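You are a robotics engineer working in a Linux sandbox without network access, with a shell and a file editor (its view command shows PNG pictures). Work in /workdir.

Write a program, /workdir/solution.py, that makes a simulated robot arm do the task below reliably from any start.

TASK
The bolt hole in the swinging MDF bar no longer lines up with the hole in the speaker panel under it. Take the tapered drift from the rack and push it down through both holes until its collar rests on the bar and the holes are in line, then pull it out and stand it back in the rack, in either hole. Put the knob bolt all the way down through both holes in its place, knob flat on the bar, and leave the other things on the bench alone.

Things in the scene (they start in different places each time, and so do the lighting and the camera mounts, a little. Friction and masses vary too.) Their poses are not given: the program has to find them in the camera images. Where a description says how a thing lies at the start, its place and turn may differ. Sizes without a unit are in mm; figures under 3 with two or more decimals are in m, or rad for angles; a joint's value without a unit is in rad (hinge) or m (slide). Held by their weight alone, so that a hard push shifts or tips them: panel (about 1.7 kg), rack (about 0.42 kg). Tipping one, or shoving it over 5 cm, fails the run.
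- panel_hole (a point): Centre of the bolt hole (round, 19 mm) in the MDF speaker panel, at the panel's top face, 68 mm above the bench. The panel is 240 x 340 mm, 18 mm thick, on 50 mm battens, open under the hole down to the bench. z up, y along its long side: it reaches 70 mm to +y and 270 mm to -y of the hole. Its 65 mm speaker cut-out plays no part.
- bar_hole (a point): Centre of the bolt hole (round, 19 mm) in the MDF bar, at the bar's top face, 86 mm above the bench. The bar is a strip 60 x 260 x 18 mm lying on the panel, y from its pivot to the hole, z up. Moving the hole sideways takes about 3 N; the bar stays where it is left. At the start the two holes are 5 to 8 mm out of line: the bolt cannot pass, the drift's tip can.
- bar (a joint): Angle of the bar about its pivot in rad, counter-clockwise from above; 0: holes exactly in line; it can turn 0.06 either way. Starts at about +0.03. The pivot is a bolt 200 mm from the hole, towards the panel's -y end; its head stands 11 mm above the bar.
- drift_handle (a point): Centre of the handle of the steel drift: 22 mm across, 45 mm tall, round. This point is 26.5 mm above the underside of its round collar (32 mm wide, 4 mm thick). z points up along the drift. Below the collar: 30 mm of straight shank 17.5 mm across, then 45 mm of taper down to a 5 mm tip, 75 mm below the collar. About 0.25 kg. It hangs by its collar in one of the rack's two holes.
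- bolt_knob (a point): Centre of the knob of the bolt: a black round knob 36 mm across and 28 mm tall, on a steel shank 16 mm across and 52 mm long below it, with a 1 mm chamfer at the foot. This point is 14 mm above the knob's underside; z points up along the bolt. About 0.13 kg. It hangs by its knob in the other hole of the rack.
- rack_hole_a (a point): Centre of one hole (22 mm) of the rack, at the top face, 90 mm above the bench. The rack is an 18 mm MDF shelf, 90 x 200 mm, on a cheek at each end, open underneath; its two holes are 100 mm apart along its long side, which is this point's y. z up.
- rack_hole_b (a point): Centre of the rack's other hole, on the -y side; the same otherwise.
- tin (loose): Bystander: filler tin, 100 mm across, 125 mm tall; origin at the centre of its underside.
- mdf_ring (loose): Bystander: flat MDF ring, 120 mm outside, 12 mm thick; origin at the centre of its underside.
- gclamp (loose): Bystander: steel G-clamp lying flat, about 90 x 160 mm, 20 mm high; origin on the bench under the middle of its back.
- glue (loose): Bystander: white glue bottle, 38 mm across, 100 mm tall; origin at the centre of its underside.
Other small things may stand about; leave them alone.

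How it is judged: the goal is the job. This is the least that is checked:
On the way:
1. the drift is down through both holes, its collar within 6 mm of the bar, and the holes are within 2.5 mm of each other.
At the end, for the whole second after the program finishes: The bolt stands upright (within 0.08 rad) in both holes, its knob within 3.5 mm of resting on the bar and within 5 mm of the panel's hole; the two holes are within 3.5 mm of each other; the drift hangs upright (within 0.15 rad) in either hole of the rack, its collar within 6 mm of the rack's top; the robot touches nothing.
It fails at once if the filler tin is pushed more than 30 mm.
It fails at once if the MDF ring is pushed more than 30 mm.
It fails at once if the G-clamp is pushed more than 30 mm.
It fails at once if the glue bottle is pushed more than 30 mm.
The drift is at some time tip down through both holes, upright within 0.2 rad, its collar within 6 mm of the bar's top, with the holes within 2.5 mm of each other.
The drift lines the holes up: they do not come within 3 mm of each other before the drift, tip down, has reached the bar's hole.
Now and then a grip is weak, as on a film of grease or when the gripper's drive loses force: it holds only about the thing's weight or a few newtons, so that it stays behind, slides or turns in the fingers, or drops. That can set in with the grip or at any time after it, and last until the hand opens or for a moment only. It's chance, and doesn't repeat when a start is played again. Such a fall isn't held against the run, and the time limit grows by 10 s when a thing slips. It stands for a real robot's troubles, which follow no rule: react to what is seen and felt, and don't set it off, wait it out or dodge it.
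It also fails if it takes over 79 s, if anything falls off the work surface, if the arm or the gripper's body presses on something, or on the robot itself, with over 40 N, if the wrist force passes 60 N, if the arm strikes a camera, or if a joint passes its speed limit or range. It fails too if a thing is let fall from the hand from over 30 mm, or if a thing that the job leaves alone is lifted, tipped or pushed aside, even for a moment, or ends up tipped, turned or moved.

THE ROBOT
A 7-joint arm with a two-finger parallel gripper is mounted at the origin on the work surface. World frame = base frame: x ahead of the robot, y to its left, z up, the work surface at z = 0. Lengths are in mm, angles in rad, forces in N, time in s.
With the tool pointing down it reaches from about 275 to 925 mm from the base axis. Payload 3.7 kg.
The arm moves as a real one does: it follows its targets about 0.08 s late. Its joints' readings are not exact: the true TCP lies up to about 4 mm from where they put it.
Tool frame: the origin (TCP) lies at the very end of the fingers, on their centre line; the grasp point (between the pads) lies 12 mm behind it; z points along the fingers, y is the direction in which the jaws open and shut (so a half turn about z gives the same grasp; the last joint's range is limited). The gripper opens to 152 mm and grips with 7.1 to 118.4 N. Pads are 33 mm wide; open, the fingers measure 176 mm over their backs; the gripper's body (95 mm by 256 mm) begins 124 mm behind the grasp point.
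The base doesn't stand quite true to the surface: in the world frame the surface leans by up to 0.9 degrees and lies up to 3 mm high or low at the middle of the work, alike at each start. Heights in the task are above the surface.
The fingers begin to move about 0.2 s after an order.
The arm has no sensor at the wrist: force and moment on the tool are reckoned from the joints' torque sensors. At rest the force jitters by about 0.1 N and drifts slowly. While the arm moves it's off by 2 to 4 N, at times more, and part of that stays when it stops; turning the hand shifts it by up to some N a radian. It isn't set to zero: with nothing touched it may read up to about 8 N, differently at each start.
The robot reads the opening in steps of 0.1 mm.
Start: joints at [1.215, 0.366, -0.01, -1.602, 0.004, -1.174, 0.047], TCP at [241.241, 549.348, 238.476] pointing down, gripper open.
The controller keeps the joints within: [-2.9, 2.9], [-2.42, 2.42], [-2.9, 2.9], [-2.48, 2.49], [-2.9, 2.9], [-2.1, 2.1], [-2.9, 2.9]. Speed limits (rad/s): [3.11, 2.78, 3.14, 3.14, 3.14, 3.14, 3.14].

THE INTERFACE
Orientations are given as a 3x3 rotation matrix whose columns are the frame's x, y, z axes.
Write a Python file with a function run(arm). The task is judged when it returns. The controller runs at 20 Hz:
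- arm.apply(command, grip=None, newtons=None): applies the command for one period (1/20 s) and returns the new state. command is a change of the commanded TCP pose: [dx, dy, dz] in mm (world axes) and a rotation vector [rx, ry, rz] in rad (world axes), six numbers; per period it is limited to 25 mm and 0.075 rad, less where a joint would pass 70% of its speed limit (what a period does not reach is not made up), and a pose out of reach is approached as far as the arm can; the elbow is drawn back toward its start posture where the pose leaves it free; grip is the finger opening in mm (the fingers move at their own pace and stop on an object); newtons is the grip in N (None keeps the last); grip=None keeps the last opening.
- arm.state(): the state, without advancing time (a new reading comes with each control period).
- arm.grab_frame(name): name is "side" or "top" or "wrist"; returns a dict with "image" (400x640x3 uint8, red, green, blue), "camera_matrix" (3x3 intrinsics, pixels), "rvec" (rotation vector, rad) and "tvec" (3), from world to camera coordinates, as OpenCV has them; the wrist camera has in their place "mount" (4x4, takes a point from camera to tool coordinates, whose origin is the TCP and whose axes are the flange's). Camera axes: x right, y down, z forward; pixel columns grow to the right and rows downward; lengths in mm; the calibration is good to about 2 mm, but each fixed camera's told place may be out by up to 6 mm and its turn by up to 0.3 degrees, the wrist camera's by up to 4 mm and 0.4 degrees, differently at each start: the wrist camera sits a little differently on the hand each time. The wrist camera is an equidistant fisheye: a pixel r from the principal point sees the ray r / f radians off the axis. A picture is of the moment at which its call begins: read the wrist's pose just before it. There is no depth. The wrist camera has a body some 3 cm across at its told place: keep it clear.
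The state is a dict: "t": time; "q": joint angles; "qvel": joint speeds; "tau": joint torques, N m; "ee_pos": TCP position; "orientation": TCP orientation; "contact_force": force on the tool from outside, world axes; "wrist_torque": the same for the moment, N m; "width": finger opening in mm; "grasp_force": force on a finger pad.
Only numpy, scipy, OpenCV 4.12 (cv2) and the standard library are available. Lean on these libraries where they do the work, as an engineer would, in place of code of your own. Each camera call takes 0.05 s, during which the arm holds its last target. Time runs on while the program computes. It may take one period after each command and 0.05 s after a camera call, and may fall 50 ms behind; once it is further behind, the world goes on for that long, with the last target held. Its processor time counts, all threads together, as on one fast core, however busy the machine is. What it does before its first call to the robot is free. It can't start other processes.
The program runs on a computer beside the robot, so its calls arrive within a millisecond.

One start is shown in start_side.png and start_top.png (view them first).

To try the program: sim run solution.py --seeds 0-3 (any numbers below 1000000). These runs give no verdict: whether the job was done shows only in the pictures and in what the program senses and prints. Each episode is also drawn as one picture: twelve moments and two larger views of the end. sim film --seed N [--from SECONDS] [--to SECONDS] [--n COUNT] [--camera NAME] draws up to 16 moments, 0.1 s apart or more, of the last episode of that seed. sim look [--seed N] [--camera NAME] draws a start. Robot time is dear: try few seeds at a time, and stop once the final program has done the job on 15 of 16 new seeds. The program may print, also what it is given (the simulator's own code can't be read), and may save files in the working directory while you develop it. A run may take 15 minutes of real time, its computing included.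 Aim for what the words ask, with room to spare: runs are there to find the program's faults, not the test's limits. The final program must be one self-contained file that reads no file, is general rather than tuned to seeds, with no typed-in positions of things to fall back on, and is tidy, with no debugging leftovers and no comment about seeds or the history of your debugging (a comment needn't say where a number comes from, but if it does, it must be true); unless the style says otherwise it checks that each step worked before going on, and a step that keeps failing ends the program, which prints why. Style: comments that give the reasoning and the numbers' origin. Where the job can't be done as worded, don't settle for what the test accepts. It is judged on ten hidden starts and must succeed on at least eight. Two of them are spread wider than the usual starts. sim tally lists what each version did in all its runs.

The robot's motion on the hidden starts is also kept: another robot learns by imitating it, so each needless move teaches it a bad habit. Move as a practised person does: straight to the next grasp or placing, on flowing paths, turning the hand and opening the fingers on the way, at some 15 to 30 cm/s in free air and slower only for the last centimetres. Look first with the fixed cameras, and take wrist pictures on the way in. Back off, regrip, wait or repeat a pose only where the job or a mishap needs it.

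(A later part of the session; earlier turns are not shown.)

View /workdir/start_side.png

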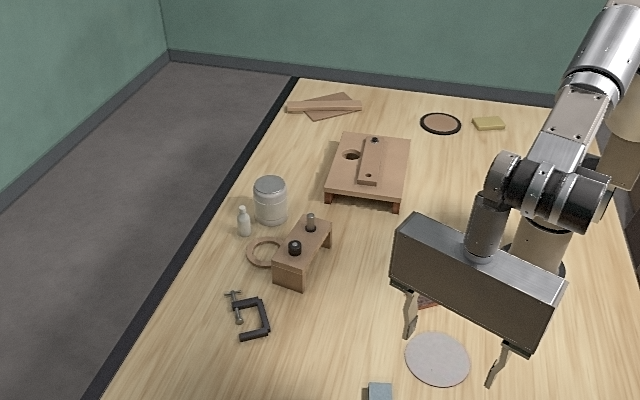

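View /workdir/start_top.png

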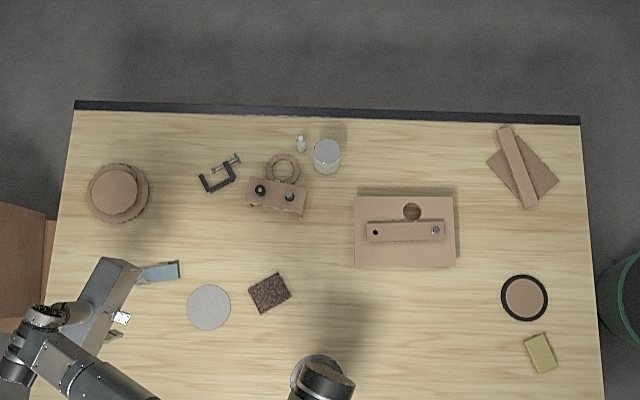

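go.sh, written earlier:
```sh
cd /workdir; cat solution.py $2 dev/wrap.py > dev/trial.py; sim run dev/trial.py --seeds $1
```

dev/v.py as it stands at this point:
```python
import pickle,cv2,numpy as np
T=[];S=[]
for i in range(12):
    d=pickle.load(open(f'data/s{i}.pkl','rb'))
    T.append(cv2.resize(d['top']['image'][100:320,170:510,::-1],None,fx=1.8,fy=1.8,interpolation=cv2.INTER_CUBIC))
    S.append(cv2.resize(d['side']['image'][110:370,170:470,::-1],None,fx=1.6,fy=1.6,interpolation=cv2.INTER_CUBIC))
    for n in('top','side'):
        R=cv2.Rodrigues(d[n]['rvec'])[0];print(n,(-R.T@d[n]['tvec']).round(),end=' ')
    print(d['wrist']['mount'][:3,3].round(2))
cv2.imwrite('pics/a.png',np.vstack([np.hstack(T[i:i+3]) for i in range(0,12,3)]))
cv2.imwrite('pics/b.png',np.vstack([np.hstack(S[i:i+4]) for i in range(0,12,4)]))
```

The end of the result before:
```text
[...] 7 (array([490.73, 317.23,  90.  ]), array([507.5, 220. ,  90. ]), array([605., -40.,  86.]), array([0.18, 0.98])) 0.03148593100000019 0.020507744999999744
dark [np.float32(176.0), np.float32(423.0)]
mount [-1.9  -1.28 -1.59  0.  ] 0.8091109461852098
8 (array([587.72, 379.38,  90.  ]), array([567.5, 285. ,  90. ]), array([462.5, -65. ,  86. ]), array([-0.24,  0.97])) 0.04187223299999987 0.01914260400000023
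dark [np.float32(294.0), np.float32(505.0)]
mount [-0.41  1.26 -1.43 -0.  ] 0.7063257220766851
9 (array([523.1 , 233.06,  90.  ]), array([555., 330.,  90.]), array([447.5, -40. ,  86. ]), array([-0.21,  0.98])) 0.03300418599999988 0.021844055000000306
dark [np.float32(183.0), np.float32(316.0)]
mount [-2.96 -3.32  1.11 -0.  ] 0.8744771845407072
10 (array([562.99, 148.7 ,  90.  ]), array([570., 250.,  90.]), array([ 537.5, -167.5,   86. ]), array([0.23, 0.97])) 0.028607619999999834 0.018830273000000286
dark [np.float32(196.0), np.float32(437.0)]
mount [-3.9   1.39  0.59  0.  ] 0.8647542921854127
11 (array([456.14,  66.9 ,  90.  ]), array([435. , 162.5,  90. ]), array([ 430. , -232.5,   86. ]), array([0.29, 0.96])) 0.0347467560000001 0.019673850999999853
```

```bash
cd /workdir; bash dev/go.sh 0-1
```

```text
seed 0: ran (22.7 s)
  peaks (forces smoothed over 0.04 s; joint_speed as a share of its limit): {'wrist_N': 48.05, 'joint_speed': 0.2}
  printed:
    dark [np.float32(287.0), np.float32(465.0)]
    mount [-3.05  0.06 -1.97 -0.01] 0.706716118793062
    1.60 drift [0.79 4.62 0.  ] 0.6 [531.35 202.85  90.  ] [  93.83 -108.67 -110.23]
    1.85 drift [ 0.58 -0.45  0.  ] 0.54 [531.85 202.27  88.95] [ 57.6  -56.97 -98.84]
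    2.15 drift [1.16 1.01 0.  ] 0.65 [533.07 203.25  89.25] [ 11.01  -3.8  -86.29]
    2.40 drift [-0.04 -0.02  0.  ] 0.72 [533.   203.24  89.11] [ -4.96  -1.48 -64.41]
    3.30 gripped 20.88 79.98847112059593 [-0.42 -0.26  9.07]
    3.35 held [0.07 0.18 0.  ] 0.41 20.88 79.99159410595894
    3.35 held [ 0.42 -0.22  9.07]
    4.05 held [-0.73  0.84  0.  ] 0.28 20.88 79.98069763183594
    4.45 held [-0.43  0.11 -0.  ] 0.32 20.88 79.97984111309052
    4.75 held [-0.51  0.21 -0.  ] 0.34 20.88 79.97950226068497
    5.05 held [-0.67  0.12 -0.  ] 0.3 20.88 79.97972935438156
    5.35 held [-0.92  0.77  0.  ] 0.41 20.88 79.97943475842476
    5.35 hole [-2.39 -0.76  0.  ] 0.87 [ 545.11 -183.26   86.  ] [   1.74 -152.96 -138.16]
    5.65 held [-0.86  0.36 -0.  ] 0.38 20.88 79.98037531971931
    5.65 hole [ 0.45 -0.66  0.  ] 0.7 [ 545.38 -184.02   85.03] [  -0.77  -75.17 -137.86]
    5.85 held [-0.86  0.92 -0.  ] 0.35 20.88 79.97940570116043
    5.85 hole [ 0.49 -0.02  0.  ] 0.74 [ 545.8  -184.03   84.66] [  -1.11  -23.8  -137.05]
    6.05 held [-0.84  0.55 -0.  ] 0.39 20.88 79.98104050755501
    6.05 hole [ 0.46 -0.02  0.  ] 0.76 [ 546.23 -184.03   84.5 ] [   0.27    2.37 -127.65]
    8.00 press True [ 552.56 -186.24   84.5 ] [-0.53 -6.45 10.78]
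    8.15 held [-0.21  0.18 -0.  ] 0.32 20.88 79.99262720346451
    9.15 held [-0.73  0.82  0.  ] 0.33 20.88 79.97964397072792
    9.15 hole [-10.31   7.73   0.  ] 0.31 [ 552.43 -185.99   84.5 ] [ -0.87   1.22 -55.55]
    9.55 held [-0.85  0.96 -0.  ] 0.37 20.88 79.98167082667351
    9.55 hole [-0.05  1.75  0.  ] 0.7 [ 552.66 -184.37   86.  ] [   0.86   -2.09 -128.57]
    9.85 held [-0.78  0.93 -0.  ] 0.42 20.88 79.98037800192833
    9.85 hole [-0.76  0.15  0.  ] 0.68 [ 551.82 -184.27   85.54] [   1.87  -71.73 -137.9 ]
    10.15 held [-0.47  1.32 -0.  ] 0.28 20.88 79.98160555958748
    10.15 hole [-0.1   0.39  0.  ] 0.62 [ 551.62 -184.06   84.94] [   4.87 -150.34 -138.49]
    10.45 held [-0.56  0.18 -0.  ] 0.3 20.88 79.9808232486248
    10.75 held [-0.99  0.47 -0.01] 0.36 20.88 79.98194798827171
    12.35 press True [533.01 203.38  89.07] [-1.42  0.34 41.75]
    13.25 bolt [-2.15  5.84  0.  ] 0.56 [530.35 303.34  90.  ] [ -3.32  96.27 -58.39]
    13.65 bolt [-0.81  0.03  0.  ] 0.78 [529.47 303.42  89.74] [ -3.22  14.22 -81.31]
    13.90 bolt [-0.27 -0.16  0.  ] 0.78 [529.34 303.2   90.25] [ -5.86  -3.46 -59.17]
    14.75 gripped 34.916000000000004 79.98397462069988 [-0.17 -0.58  6.94]
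    14.80 held [-0.41  0.75  0.  ] 0.76 34.916000000000004 79.98180091381073
    14.80 held [-0.43  0.14  6.94]
    15.55 held [ 0.12 -0.04 -0.  ] 0.77 34.916000000000004 79.9796249717474
    15.95 held [ 0.05  0.1  -0.  ] 0.77 34.916000000000004 79.97844189405441
    16.25 held [ 0.15 -0.01 -0.  ] 0.75 34.916000000000004 79.97869111597538
    16.55 held [ 0.14  0.04 -0.  ] 0.77 34.916000000000004 79.9793829023838
    16.85 held [ 0.17  0.02 -0.  ] 0.72 34.916000000000004 79.97840456664562
    17.15 held [0.14 0.11 0.  ] 0.7 34.916000000000004 79.97779414057732
    17.15 hole [-0.46  0.41  0.  ] 0.7 [ 551.07 -183.84   84.42] [   6.78 -178.15 -128.26]
    17.45 held [0.06 0.06 0.  ] 0.69 34.916000000000004 79.97880309820175
    17.45 hole [ 0.22 -0.58  0.  ] 0.68 [ 551.31 -184.41   84.53] [   5.93 -101.1  -126.04]
    17.75 held [-0.05  0.1  -0.  ] 0.68 34.916000000000004 79.97972421348095
    17.75 hole [ 0.63 -0.08  0.  ] 0.72 [ 551.93 -184.48   84.45] [   1.07  -24.88 -123.34]
    17.95 held [ 0.14 -0.01  0.  ] 0.71 34.916000000000004 79.98057335615158
    17.95 hole [0.35 0.31 0.  ] 0.63 [ 552.31 -184.18   84.62] [   1.85    0.37 -112.49]
    20.30 press True [ 552.54 -184.18   85.26] [-4.1  -1.03 21.89]
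    /workdir/data/r_43_6239.pkl
seed 1: ran (22.22 s, 0.07 s of it while the program computed)
  peaks (forces smoothed over 0.04 s; joint_speed as a share of its limit): {'wrist_N': 45.2, 'joint_speed': 0.18}
  printed:
    dark [np.float32(158.0), np.float32(364.0)]
    mount [-2.57 -3.28 -1.51 -0.  ] 0.9024160284907923
    1.60 drift [ 6.63 -4.79  0.  ] 0.52 [608.96 327.43  90.  ] [ 104.53  -61.68 -103.01]
    1.85 drift [0.44 0.33 0.  ] 0.62 [609.37 327.71  89.69] [ 47.83 -29.88 -94.15]
    2.10 drift [0.35 0.35 0.  ] 0.65 [609.66 328.06  89.47] [  3.3    1.24 -85.7 ]
    2.35 drift [0.07 0.25 0.  ] 0.63 [609.7  328.31  89.36] [ -2.54  -5.07 -64.98]
    3.25 gripped 20.88 80.00285804271698 [-0.13 -0.04  9.91]
    3.30 held [0.07 0.29 0.  ] 0.36 20.88 80.00545352697372
    3.30 held [0.23 0.28 9.91]
    4.00 held [-0.69 -0.2   0.  ] 0.43 20.88 79.99795898795128
    4.40 held [-1.09  0.09 -0.  ] 0.38 20.88 79.9970917403698
    4.70 held [-0.82  0.13  0.  ] 0.44 20.88 79.99602869153023
    5.00 held [-0.75 -0.1   0.  ] 0.44 20.88 79.99617666006088
    5.30 held [-0.74 -0.15  0.  ] 0.46 20.88 79.99759957194328
    5.30 hole [ 6.13 -9.44  0.  ] 0.85 [593.63 -64.44  86.  ] [  -5.33 -159.71 -136.18]
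    5.60 held [-0.74 -0.11  0.  ] 0.47 20.88 79.99801218509674
    5.60 hole [ 0.48 -0.55  0.  ] 0.79 [593.95 -65.17  85.28] [  -1.68  -82.48 -135.28]
    5.85 held [-0.8 -0.1  0. ] 0.4 20.88 79.99721825122833
    5.85 hole [ 0.6  -0.55  0.  ] 0.79 [594.23 -65.85  83.78] [   0.32  -21.17 -136.94]
    6.05 held [-0.86 -0.23 -0.01] 0.39 20.88 79.99793395400047
    6.05 hole [0.31 0.18 0.  ] 0.7 [594.56 -65.66  83.88] [  -4.89   -0.52 -129.62]
    7.95 press True [600.64 -63.83  84.69] [-2.03 -2.21  8.21]
    8.10 held [-0.75  0.14 -0.  ] 0.31 20.88 80.000881254673
    9.10 held [-1.02  0.    0.  ] 0.44 20.88 79.99797195196152
    9.10 hole [1.04 0.38 0.  ] 0.34 [600.72 -63.61  83.88] [ -0.42   0.03 -57.19]
    9.50 held [-0.83  0.2  -0.  ] 0.47 20.88 79.9985271692276
    9.50 hole [0.11 0.91 0.  ] 0.74 [601.29 -62.62  86.  ] [  -0.38   -2.88 -129.18]
    9.80 held [-0.86  0.14 -0.  ] 0.42 20.88 79.99725714325905
    9.80 hole [-0.48  0.66  0.  ] 0.82 [600.42 -62.35  84.25] [  -3.9   -72.72 -136.85]
    10.10 held [-1.    0.07 -0.01] 0.38 20.88 79.99759241938591
    10.10 hole [-0.37  0.37  0.  ] 0.82 [599.87 -62.32  83.43] [  -5.75 -151.32 -142.27]
    10.40 held [-0.9  -0.08 -0.01] 0.35 20.88 79.99794110655785
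    10.70 held [-1.3  -0.37 -0.01] 0.31 20.88 79.99795362353325
    12.35 press True [610.17 327.94  89.3 ] [-5.55 -4.06 28.76]
    13.25 bolt [ 5.84 -7.07  0.  ] 0.65 [610.84 227.93  90.  ] [  1.23 -98.96 -58.62]
    13.65 bolt [ 0.8  -0.44  0.  ] 0.68 [611.43 227.42  89.18] [  0.33 -17.39 -82.3 ]
    13.90 bolt [ 0.04 -0.04  0.  ] 0.69 [611.41 227.37  88.96] [ -1.75  -1.34 -63.09]
    14.80 gripped 34.916000000000004 79.99600499868393 [-0.54  0.76  6.71]
    14.85 held [-0.27 -1.08  0.  ] 0.65 34.916000000000004 79.99453447759151
    14.85 held [ 0.   -0.18  6.71]
    15.60 held [ 0.02 -0.06 -0.  ] 0.63 34.916000000000004 79.99365001916885
    16.00 held [-0.08 -0.06 -0.  ] 0.52 34.916000000000004 79.99323673546314
    16.30 held [ 0.    0.02 -0.  ] 0.57 34.916000000000004 79.99252371490002
    16.60 held [ 0.04  0.02 -0.  ] 0.6 34.916000000000004 79.99268263578415
    16.60 hole [ 0.21 -0.13  0.  ] 0.82 [600.05 -62.51  83.28] [  -6.83 -136.72 -126.64]
    16.90 held [ 0.1  -0.06  0.  ] 0.59 34.916000000000004 79.99111957848072
    16.90 hole [ 0.18 -0.15  0.  ] 0.83 [600.24 -62.65  83.31] [  -3.8   -58.72 -123.08]
    17.10 held [-0.04 -0.04 -0.  ] 0.56 34.916000000000004 79.99278366565704
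    17.10 hole [ 0.37 -0.14  0.  ] 0.75 [600.58 -62.81  83.17] [  -2.19  -13.54 -123.13]
    17.30 held [-0.18 -0.18 -0.  ] 0.56 34.916000000000004 79.99288380146027
    17.30 hole [0.13 0.11 0.  ] 0.64 [600.71 -62.7   83.18] [  -0.8    -0.05 -113.19]
    17.50 held [ 0.03 -0.09 -0.  ] 0.61 34.916000000000004 79.99224565923214
    17.50 hole [ 0.02 -0.12  0.  ] 0.43 [600.68 -62.83  83.01] [  0.78  -0.08 -89.35]
    19.75 press True [600.73 -63.02  84.21] [-6.84 -0.37 29.92]
    /workdir/data/r_301_6193.pkl
seed 0 drawn, picture: /workdir/pics/film_17_0.png
seed 1 drawn, picture: /workdir/pics/film_17_1.png
2 run
```

View /workdir/pics/film_17_0.png

```bash
cd /workdir; cat > dev/show.py <<'E'
import sys,pickle,cv2,numpy as np
# show.py file t0 t1 [k] : wrist crops
log,fr=pickle.load(open(sys.argv[1],'rb'));t0,t1=map(float,sys.argv[2:4]);k=float(sys.argv[4]) if len(sys.argv)>4 else 3
ims=[]
for n,s,f in fr:
    if n=='wrist' and t0<=s['t']<=t1:
        im=cv2.resize(f['image'][175:295,250:355,::-1],None,fx=k,fy=k,interpolation=cv2.INTER_CUBIC)
        cv2.putText(im,'%.2f z%.0f'%(s['t'],s['ee_pos'][2]),(3,14),0,.5,(0,255,0));ims.append(im)
c=int(1900//ims[0].shape[1])
ims+=[ims[0]*0]*(-len(ims)%c)
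cv2.imwrite('pics/a.png',np.vstack([np.hstack(ims[i:i+c]) for i in range(0,len(ims),c)]))
E
cat > dev/tr.py <<'E'
import sys,pickle,numpy as np
np.set_printoptions(precision=2,suppress=True,linewidth=200,floatmode='fixed')
log,fr=pickle.load(open(sys.argv[1],'rb'));c=fr[0][1]['ee_pos'].copy()
W=list(map(float,sys.argv[2:]))
for s,u,g in log:
    c+=u[:3]
    if any(a<=s['t']<=b for a,b in zip(W[::2],W[1::2])):print('%.2f'%s['t'],c,s['ee_pos'],s['orientation'][:2,2]*1000,s['contact_force'],'%.1f %.0f'%(s['width'],s['grasp_force']))
E
python3 dev/show.py data/r_43_6239.pkl 2.3 23; python3 dev/tr.py data/r_43_6239.pkl 2.2 3.9 5.9 9.2 11.9 12.8 19.9 20.7
```

View /workdir/pics/a.png

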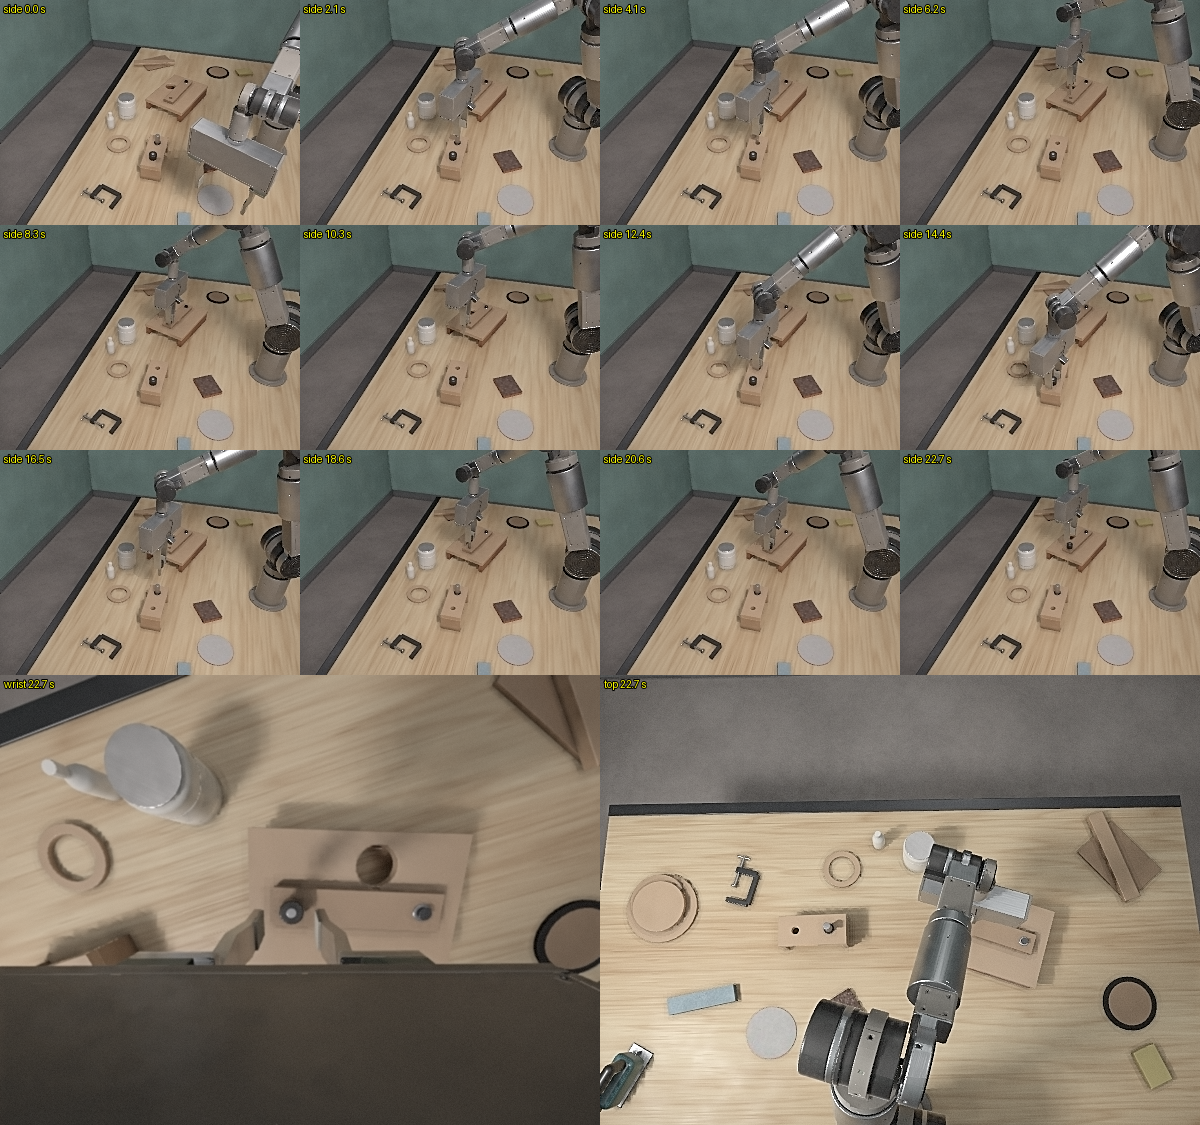

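```text
2.20 [532.48 203.40 158.56] [529.73 198.38 168.17] [-0.93 -2.30] [ 2.54 -3.26 -1.94] 48.0 0
2.25 [532.89 205.63 152.20] [533.48 198.33 164.85] [ 3.43 -1.42] [ 3.34 -6.00 -0.53] 48.0 0
2.30 [531.30 206.54 145.71] [537.38 201.22 160.27] [9.18 0.53] [ 6.37 -3.14 -0.07] 48.0 0
2.35 [528.74 205.83 136.03] [537.95 204.72 153.53] [10.97  2.04] [ 7.03 -3.78 -1.38] 48.0 0
2.45 [529.05 202.89 126.94] [532.17 207.06 139.09] [4.66 1.72] [ 3.07 -1.52 -1.52] 48.0 0
2.50 [530.66 201.87 121.73] [531.55 206.08 133.44] [4.54 1.83] [ 4.37 -2.78 -2.81] 48.0 0
2.55 [531.31 201.63 117.37] [532.10 204.21 127.44] [4.54 1.50] [ 5.36 -3.95 -2.00] 48.0 0
2.60 [531.44 202.19 113.75] [532.61 202.93 121.81] [3.37 1.24] [ 5.15 -4.29 -3.48] 48.0 0
2.65 [531.40 202.81 110.63] [532.69 202.75 116.93] [1.88 1.40] [ 5.26 -4.24 -3.12] 48.0 0
2.70 [531.48 203.04 107.78] [532.38 203.42 112.89] [0.55 2.08] [ 4.34 -4.11 -3.47] 48.0 0
2.75 [531.78 202.75 105.16] [532.02 204.39 109.60] [-0.30  3.25] [ 4.34 -3.82 -1.75] 48.0 0
2.80 [532.17 202.08 103.00] [531.81 205.13 106.83] [-0.78  4.61] [ 4.65 -3.79 -2.26] 48.0 0
2.85 [532.55 201.32 101.47] [531.84 205.16 104.48] [-1.08  5.32] [ 4.21 -3.71 -2.46] 48.0 0
2.90 [532.82 200.82 100.58] [532.23 204.07 102.72] [-0.95  4.21] [ 5.42 -3.00 -2.32] 48.0 0
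2.95 [532.86 201.05 100.21] [532.62 202.89 101.53] [-0.87  3.13] [ 5.62 -2.89 -1.29] 48.0 0
3.00 [532.79 201.61 100.12] [532.90 202.14 100.82] [-0.85  2.15] [ 5.34 -2.89 -2.65] 48.0 0
3.05 [532.70 202.19 100.11] [532.91 201.99 100.25] [-1.25  1.22] [ 6.50 -2.76 -2.88] 48.0 0
3.10 [532.72 202.56 100.11] [532.79 202.30  99.74] [-1.81  0.43] [ 6.09 -2.86 -2.52] 48.0 0
3.15 [532.82 202.67 100.11] [532.59 202.76  99.27] [-2.49 -0.27] [ 5.34 -4.11 -3.08] 43.2 0
3.20 [533.00 202.61 100.11] [532.46 203.05  98.81] [-3.15 -0.89] [ 5.02 -3.81 -2.39] 34.0 0
3.25 [533.18 202.54 100.11] [532.40 203.09  98.35] [-3.83 -1.53] [ 5.31 -3.89 -1.35] 23.5 0
3.30 [533.36 202.56 100.11] [532.58 202.99  98.19] [-4.32 -2.07] [-0.17 -2.12 22.64] 20.9 80
3.40 [533.30 202.75 100.24] [533.05 202.92  98.18] [-4.29 -2.31] [ 0.12 -3.09 18.35] 20.9 80
3.45 [533.23 202.85 100.83] [533.25 202.93  98.23] [-4.18 -2.53] [ 0.67 -3.59 12.94] 20.9 80
3.50 [533.10 202.94 102.26] [533.48 202.98  98.29] [-3.92 -2.84] [ 3.25 -2.86  2.85] 20.9 80
3.55 [532.88 203.01 104.76] [533.27 203.04  98.45] [-4.05 -3.01] [ 2.10 -2.81 -5.80] 20.9 80
3.60 [532.88 203.06 108.33] [533.64 203.38  99.61] [-2.42 -2.48] [ 4.20 -3.78 -7.93] 20.9 80
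3.65 [532.49 202.88 112.74] [533.14 203.25 102.16] [-2.21 -2.50] [ 5.47 -2.37 -7.83] 20.9 80
3.70 [532.58 202.93 117.61] [531.02 202.43 105.91] [-5.01 -3.32] [ 5.47 -2.77 -7.13] 20.9 80
3.75 [533.88 203.48 122.56] [528.97 201.55 110.55] [-7.43 -3.84] [ 3.11 -2.91 -9.11] 20.9 80
3.80 [535.66 204.27 127.54] [528.60 201.38 116.33] [-8.43 -3.82] [ 2.51 -4.72 -6.10] 20.9 80
3.85 [536.85 204.81 132.93] [530.55 202.16 122.73] [-6.88 -3.00] [ 2.70 -4.72 -4.99] 20.9 80
3.90 [536.58 204.76 139.22] [533.29 203.34 129.11] [-4.31 -1.92] [ 3.36 -3.92 -5.38] 20.9 80
5.90 [ 547.91 -182.54  207.71] [ 545.13 -180.95  218.72] [ 3.70 -9.21] [ 4.03 -6.85 -3.30] 20.9 80
5.95 [ 548.35 -183.27  203.71] [ 544.00 -184.24  215.70] [ 0.30 -5.88] [ 2.19 -3.79 -5.55] 20.9 80
6.00 [ 548.65 -183.55  197.07] [ 545.96 -186.40  212.15] [ 1.68 -5.01] [ 2.50 -3.16 -5.45] 20.9 80
6.10 [ 546.84 -182.24  190.38] [ 552.01 -186.08  203.43] [ 7.59 -4.67] [ 5.86 -2.79 -3.55] 20.9 80
6.15 [ 545.21 -182.48  186.09] [ 551.54 -184.49  198.01] [ 6.86 -3.69] [ 7.15 -2.67 -3.14] 20.9 80
6.20 [ 544.69 -183.26  182.04] [ 549.28 -182.86  192.07] [ 4.50 -2.43] [ 6.28 -2.77 -5.39] 20.9 80
6.25 [ 545.53 -184.50  178.25] [ 547.02 -182.07  186.83] [ 1.95 -1.15] [ 3.38 -1.36 -5.51] 20.9 80
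6.30 [ 546.96 -185.60  174.68] [ 546.32 -182.51  182.50] [ 0.88 -0.58] [ 2.98 -1.64 -4.57] 20.9 80
6.35 [ 547.94 -186.09  171.23] [ 547.23 -183.63  178.60] [ 1.19 -0.48] [ 4.72 -3.09 -3.97] 20.9 80
6.40 [ 548.03 -186.02  167.79] [ 548.64 -184.72  174.69] [ 1.75 -0.48] [ 4.95 -4.17 -3.88] 20.9 80
6.45 [ 547.53 -185.69  164.35] [ 549.37 -185.15  170.62] [ 1.65 -0.15] [ 5.29 -3.24 -4.16] 20.9 80
6.50 [ 547.14 -185.51  160.99] [ 549.06 -184.97  166.60] [0.89 0.49] [ 4.31 -4.32 -4.35] 20.9 80
6.55 [ 547.27 -185.64  157.74] [ 548.30 -184.53  162.90] [0.14 1.26] [ 3.76 -3.03 -4.83] 20.9 80
6.60 [ 547.83 -186.00  154.57] [ 547.82 -184.23  159.63] [-0.12  1.89] [ 4.35 -3.82 -4.10] 20.9 80
6.65 [ 548.48 -186.42  151.41] [ 548.05 -184.27  156.62] [0.31 2.28] [ 4.65 -2.91 -4.46] 20.9 80
6.70 [ 548.89 -186.72  148.17] [ 548.82 -184.56  153.64] [1.13 2.49] [ 5.45 -2.19 -4.83] 20.9 80
6.75 [ 549.00 -186.89  144.83] [ 549.57 -184.86  150.43] [1.69 2.74] [ 4.00 -2.98 -3.92] 20.9 80
6.80 [ 549.06 -187.02  141.39] [ 549.85 -185.03  146.99] [1.59 3.14] [ 2.39 -3.12 -4.39] 20.9 80
6.85 [ 549.35 -187.20  137.91] [ 549.48 -185.03  143.41] [0.53 3.82] [ 3.10 -2.79 -4.47] 20.9 80
6.90 [ 550.10 -187.48  134.46] [ 549.13 -185.19  139.84] [-0.54  3.96] [ 2.03 -3.41 -1.02] 20.9 80
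6.95 [ 551.00 -187.67  131.11] [ 549.04 -185.72  136.40] [-1.77  3.29] [-0.06 -3.69 -2.78] 20.9 80
7.00 [ 551.88 -187.59  127.91] [ 549.68 -186.13  133.02] [-2.03  2.84] [ 0.31 -2.89 -4.54] 20.9 80
7.05 [ 552.34 -187.47  124.85] [ 550.77 -186.45  129.73] [-1.68  2.22] [ 0.60 -3.28 -2.93] 20.9 80
7.10 [ 552.33 -187.29  121.90] [ 551.76 -186.64  126.51] [-1.24  1.58] [ 0.78 -2.42 -2.86] 20.9 80
7.15 [ 552.08 -187.11  118.98] [ 552.22 -186.71  123.41] [-1.04  1.04] [ 0.97 -4.54 -0.46] 20.9 80
7.20 [ 551.89 -186.93  116.04] [ 552.25 -186.73  120.49] [-0.89  0.62] [ 2.23 -2.52 -4.29] 20.9 80
7.25 [ 551.85 -186.77  113.06] [ 552.11 -186.67  117.66] [-0.59  0.35] [ 2.32 -5.32 -5.67] 20.9 80
7.30 [ 551.89 -186.65  110.12] [ 552.03 -186.58  114.90] [-0.25  0.13] [ 1.85 -6.65 -4.28] 20.9 80
7.35 [ 551.91 -186.56  107.35] [ 552.01 -186.51  112.14] [-0.09 -0.08] [ 1.32 -5.58 -3.64] 20.9 80
7.40 [ 551.91 -186.47  104.92] [ 551.96 -186.46  109.35] [-0.19 -0.20] [ 1.62 -5.94 -3.65] 20.9 80
7.45 [ 551.93 -186.39  102.92] [ 551.95 -186.44  106.72] [-0.31 -0.29] [ 2.14 -7.07 -5.38] 20.9 80
7.50 [ 551.94 -186.31  101.35] [ 551.93 -186.39  104.40] [-0.48 -0.35] [ 2.28 -5.03 -2.93] 20.9 80
7.55 [ 551.96 -186.24  100.12] [ 551.94 -186.40  102.56] [-0.58 -0.46] [ 1.57 -5.08 -3.67] 20.9 80
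7.60 [ 551.97 -186.15   99.06] [ 551.96 -186.40  101.15] [-0.60 -0.52] [ 2.32 -6.13 -4.07] 20.9 80
7.65 [ 551.97 -186.06   98.06] [ 552.01 -186.38  100.07] [-0.50 -0.60] [ 1.82 -6.64 -3.62] 20.9 80
7.70 [ 551.94 -185.99   97.06] [ 552.04 -186.36   99.16] [-0.34 -0.72] [ 1.47 -6.37 -3.77] 20.9 80
7.75 [ 551.91 -185.92   96.06] [ 552.07 -186.37   98.28] [-0.12 -0.83] [ 1.63 -6.70 -3.78] 20.9 80
7.80 [ 551.87 -185.83   95.06] [ 552.07 -186.35   97.37] [ 0.03 -0.92] [ 1.17 -6.70 -3.47] 20.9 80
7.85 [ 551.84 -185.76   94.06] [ 552.07 -186.35   96.43] [ 0.17 -1.04] [ 1.66 -7.53 -2.60] 20.9 80
7.90 [ 551.81 -185.68   93.06] [ 552.06 -186.33   95.47] [ 0.26 -1.12] [ 1.49 -7.39 -2.63] 20.9 80
7.95 [ 551.79 -185.62   92.06] [ 552.06 -186.33   94.48] [ 0.35 -1.22] [ 0.49 -8.05 -3.12] 20.9 80
8.00 [ 551.76 -185.54   91.06] [ 552.10 -186.31   93.57] [ 0.43 -1.28] [-0.53 -6.45 10.78] 20.9 80
8.05 [ 551.71 -185.48   93.57] [ 552.56 -186.49   93.44] [ 1.08 -1.70] [ 2.35 -5.18 23.21] 20.9 80
8.10 [ 551.36 -185.28   93.57] [ 552.67 -186.51   93.38] [ 0.90 -1.89] [ 1.81 -4.28 26.23] 20.9 80
8.20 [ 551.08 -185.12   93.65] [ 552.81 -186.58   93.33] [ 0.63 -2.26] [ 0.50 -4.31 30.96] 20.9 80
8.25 [ 550.84 -184.96   94.00] [ 552.87 -186.58   93.31] [ 0.52 -2.36] [-0.44 -4.23 33.12] 20.9 80
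8.30 [ 550.59 -184.81   94.85] [ 552.94 -186.61   93.28] [ 0.35 -2.54] [-1.31 -3.81 35.95] 20.9 80
8.35 [ 550.32 -184.64   96.35] [ 553.00 -186.62   93.26] [ 0.13 -2.74] [-2.56 -3.67 39.21] 20.9 80
8.40 [ 550.04 -184.48   98.50] [ 553.05 -186.64   93.45] [ 0.29 -3.01] [-2.97 -5.25 19.58] 20.9 80
8.45 [ 549.74 -184.30  101.15] [ 552.80 -186.45   93.78] [ 0.30 -2.97] [ 2.03 -7.46 -4.76] 20.9 80
8.50 [ 549.63 -184.26  104.07] [ 552.30 -185.95   94.67] [-0.31 -2.47] [ 5.13 -7.65 -6.69] 20.9 80
8.55 [ 549.76 -184.48  107.07] [ 551.65 -185.38   96.40] [-1.03 -1.90] [ 6.98 -7.36 -7.14] 20.9 80
8.60 [ 550.11 -184.87  110.07] [ 550.15 -184.39   98.92] [-3.10 -0.39] [ 9.16 -8.19 -7.96] 20.9 80
8.65 [ 551.21 -185.70  113.07] [ 548.04 -183.29  101.93] [-6.28  1.61] [ 6.47 -4.49 -6.72] 20.9 80
8.70 [ 553.12 -186.88  116.07] [ 547.13 -182.90  105.84] [-8.55  3.05] [ 4.84 -3.14 -6.36] 20.9 80
8.75 [ 554.79 -187.86  119.07] [ 548.05 -183.49  110.27] [-9.04  3.56] [ 4.05 -1.78 -6.79] 20.9 80
8.80 [ 555.47 -188.30  122.07] [ 549.86 -184.44  114.50] [-8.56  3.76] [ 2.33 -0.23 -6.52] 20.9 80
8.85 [ 555.33 -188.36  125.02] [ 551.33 -185.15  118.15] [-8.18  3.94] [ 1.24 -0.11 -5.99] 20.9 80
8.90 [ 554.96 -188.34  128.04] [ 552.56 -185.93  121.56] [-6.71  3.22] [ 2.05 -1.77 -7.26] 20.9 80
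8.95 [ 554.35 -188.08  131.65] [ 553.21 -186.47  125.07] [-5.14  2.46] [ 1.10 -2.67 -6.23] 20.9 80
9.00 [ 553.80 -187.78  136.49] [ 553.41 -186.86  128.98] [-3.72  1.61] [ 2.57 -2.60 -6.36] 20.9 80
9.05 [ 553.37 -187.42  143.06] [ 553.53 -187.16  133.77] [-2.19  0.63] [ 3.57 -3.47 -8.35] 20.9 80
9.10 [ 552.93 -187.02  156.39] [ 553.30 -187.20  140.05] [-1.78  0.14] [  5.51  -3.69 -10.63] 20.9 80
9.20 [ 553.09 -186.94  172.06] [ 553.64 -187.08  157.12] [ 1.26 -0.65] [ 5.81 -4.15 -7.34] 20.9 80
11.90 [531.54 203.18 107.02] [532.05 203.54 112.38] [-0.33 -1.27] [ 6.51 -3.39 -5.54] 20.9 80
11.95 [531.79 203.07 104.76] [531.65 203.38 108.42] [-1.22 -1.35] [ 5.73 -3.40 -5.75] 20.9 80
12.00 [532.20 203.09 103.13] [531.53 203.19 105.64] [-1.65 -1.36] [ 4.31 -4.18 -6.12] 20.9 80
12.05 [532.51 203.17 101.81] [531.90 203.14 103.87] [-1.36 -1.17] [ 3.99 -3.72 -5.68] 20.9 80
12.10 [532.53 203.20 100.56] [532.51 203.27 102.70] [-0.60 -0.78] [ 4.56 -3.52 -4.19] 20.9 80
12.15 [532.29 203.12  99.31] [533.01 203.46 101.75] [ 0.26 -0.31] [ 5.83 -3.50 -4.52] 20.9 80
12.20 [531.96 202.97  98.06] [533.11 203.54 100.74] [0.76 0.01] [ 4.67 -2.70 -4.67] 20.9 80
12.25 [531.76 202.83  96.83] [532.85 203.52  99.63] [0.88 0.18] [ 3.75 -2.23 -3.82] 20.9 80
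12.30 [531.78 202.75  95.68] [532.46 203.37  98.47] [0.75 0.19] [ 3.63 -2.37 -4.47] 20.9 80
12.35 [531.95 202.76  94.70] [532.54 203.30  98.14] [0.84 0.01] [-1.42  0.34 41.75] 20.9 80
12.40 [531.91 202.75  98.14] [532.51 203.29  98.12] [ 0.97 -0.05] [ 0.43  0.77 41.04] 20.9 80
12.45 [531.92 202.72  98.14] [532.47 203.29  98.14] [ 1.12 -0.09] [ 3.10  1.08 36.83] 20.9 80
12.50 [531.93 202.70  98.14] [532.45 203.29  98.15] [ 1.27 -0.08] [ 5.99  1.54 33.01] 20.9 80
12.55 [531.95 202.66  98.14] [532.42 203.28  98.18] [ 1.39 -0.02] [ 8.10  2.16 29.21] 20.9 80
12.60 [531.98 202.64  98.14] [531.62 203.00  97.73] [-0.09 -0.25] [ 1.54 -4.18 -5.36] 25.8 0
12.65 [532.55 202.80  98.14] [531.59 202.82  97.78] [-0.06 -0.24] [ 1.80 -4.54 -5.12] 34.8 0
12.70 [532.79 202.95  98.40] [531.68 202.70  97.89] [ 0.19 -0.17] [ 3.94 -3.32 -3.23] 43.2 0
12.75 [532.97 203.12  99.58] [531.73 202.64  97.97] [ 0.39 -0.06] [ 5.12 -2.23 -1.24] 46.3 0
12.80 [533.15 203.27 102.42] [531.54 202.59  98.02] [ 0.07 -0.14] [ 7.49 -1.23 -2.02] 47.4 0
19.90 [ 553.19 -184.57  101.31] [ 552.66 -184.27  104.04] [-1.55  0.15] [ 1.33 -4.01 -1.49] 34.9 80
19.95 [ 553.22 -184.55   99.81] [ 552.69 -184.26  102.53] [-1.56  0.15] [-0.27 -4.28 -1.52] 34.9 80
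20.00 [ 553.24 -184.54   98.31] [ 552.69 -184.24  101.02] [-1.64  0.15] [ 0.05 -3.29 -1.27] 34.9 80
20.05 [ 553.28 -184.53   96.81] [ 552.71 -184.23   99.53] [-1.65  0.14] [-0.27 -3.27 -1.16] 34.9 80
20.10 [ 553.30 -184.52   95.31] [ 552.70 -184.23   98.02] [-1.73  0.14] [-0.49 -3.87 -1.43] 34.9 80
20.15 [ 553.33 -184.51   93.81] [ 552.68 -184.22   96.53] [-1.82  0.15] [-0.36 -3.94 -1.44] 34.9 80
20.20 [ 553.38 -184.51   92.31] [ 552.65 -184.21   95.02] [-1.91  0.18] [-0.67 -4.11 -1.97] 34.9 80
20.25 [ 553.43 -184.51   90.81] [ 552.88 -184.20   93.53] [-1.51  0.16] [-0.01 -4.50 -2.80] 34.9 80
20.30 [ 553.32 -184.51   89.31] [ 553.00 -184.18   92.19] [-1.48  0.15] [-4.10 -1.03 21.89] 34.9 80
20.35 [ 553.22 -184.52   92.19] [ 552.94 -184.20   91.89] [-2.15  0.12] [-5.59  0.97 40.96] 34.9 80
20.40 [ 553.23 -184.51   92.19] [ 552.95 -184.22   91.89] [-2.27 -0.01] [-6.34  1.46 42.35] 34.9 80
20.45 [ 553.20 -184.49   92.19] [ 552.96 -184.23   91.88] [-2.38 -0.12] [-6.89  1.77 43.80] 34.9 80
20.50 [ 553.16 -184.47   92.19] [ 553.00 -184.23   91.86] [-2.49 -0.18] [-7.38  2.08 45.71] 34.9 80
20.55 [ 553.11 -184.45   92.19] [ 553.91 -184.15   91.45] [-0.53 -0.28] [ 2.42 -3.09 -3.49] 39.9 0
20.60 [ 552.44 -184.49   92.19] [ 554.66 -183.93   91.34] [ 0.89 -0.16] [ 3.53 -1.97 -3.33] 49.0 0
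20.65 [ 551.64 -184.65   92.45] [ 554.40 -183.66   91.11] [0.49 0.34] [ 6.07 -3.20 -3.13] 56.1 0
20.70 [ 551.34 -184.90   93.63] [ 553.41 -183.55   90.63] [-0.83  0.92] [ 5.14 -2.70 -2.59] 58.7 0
```

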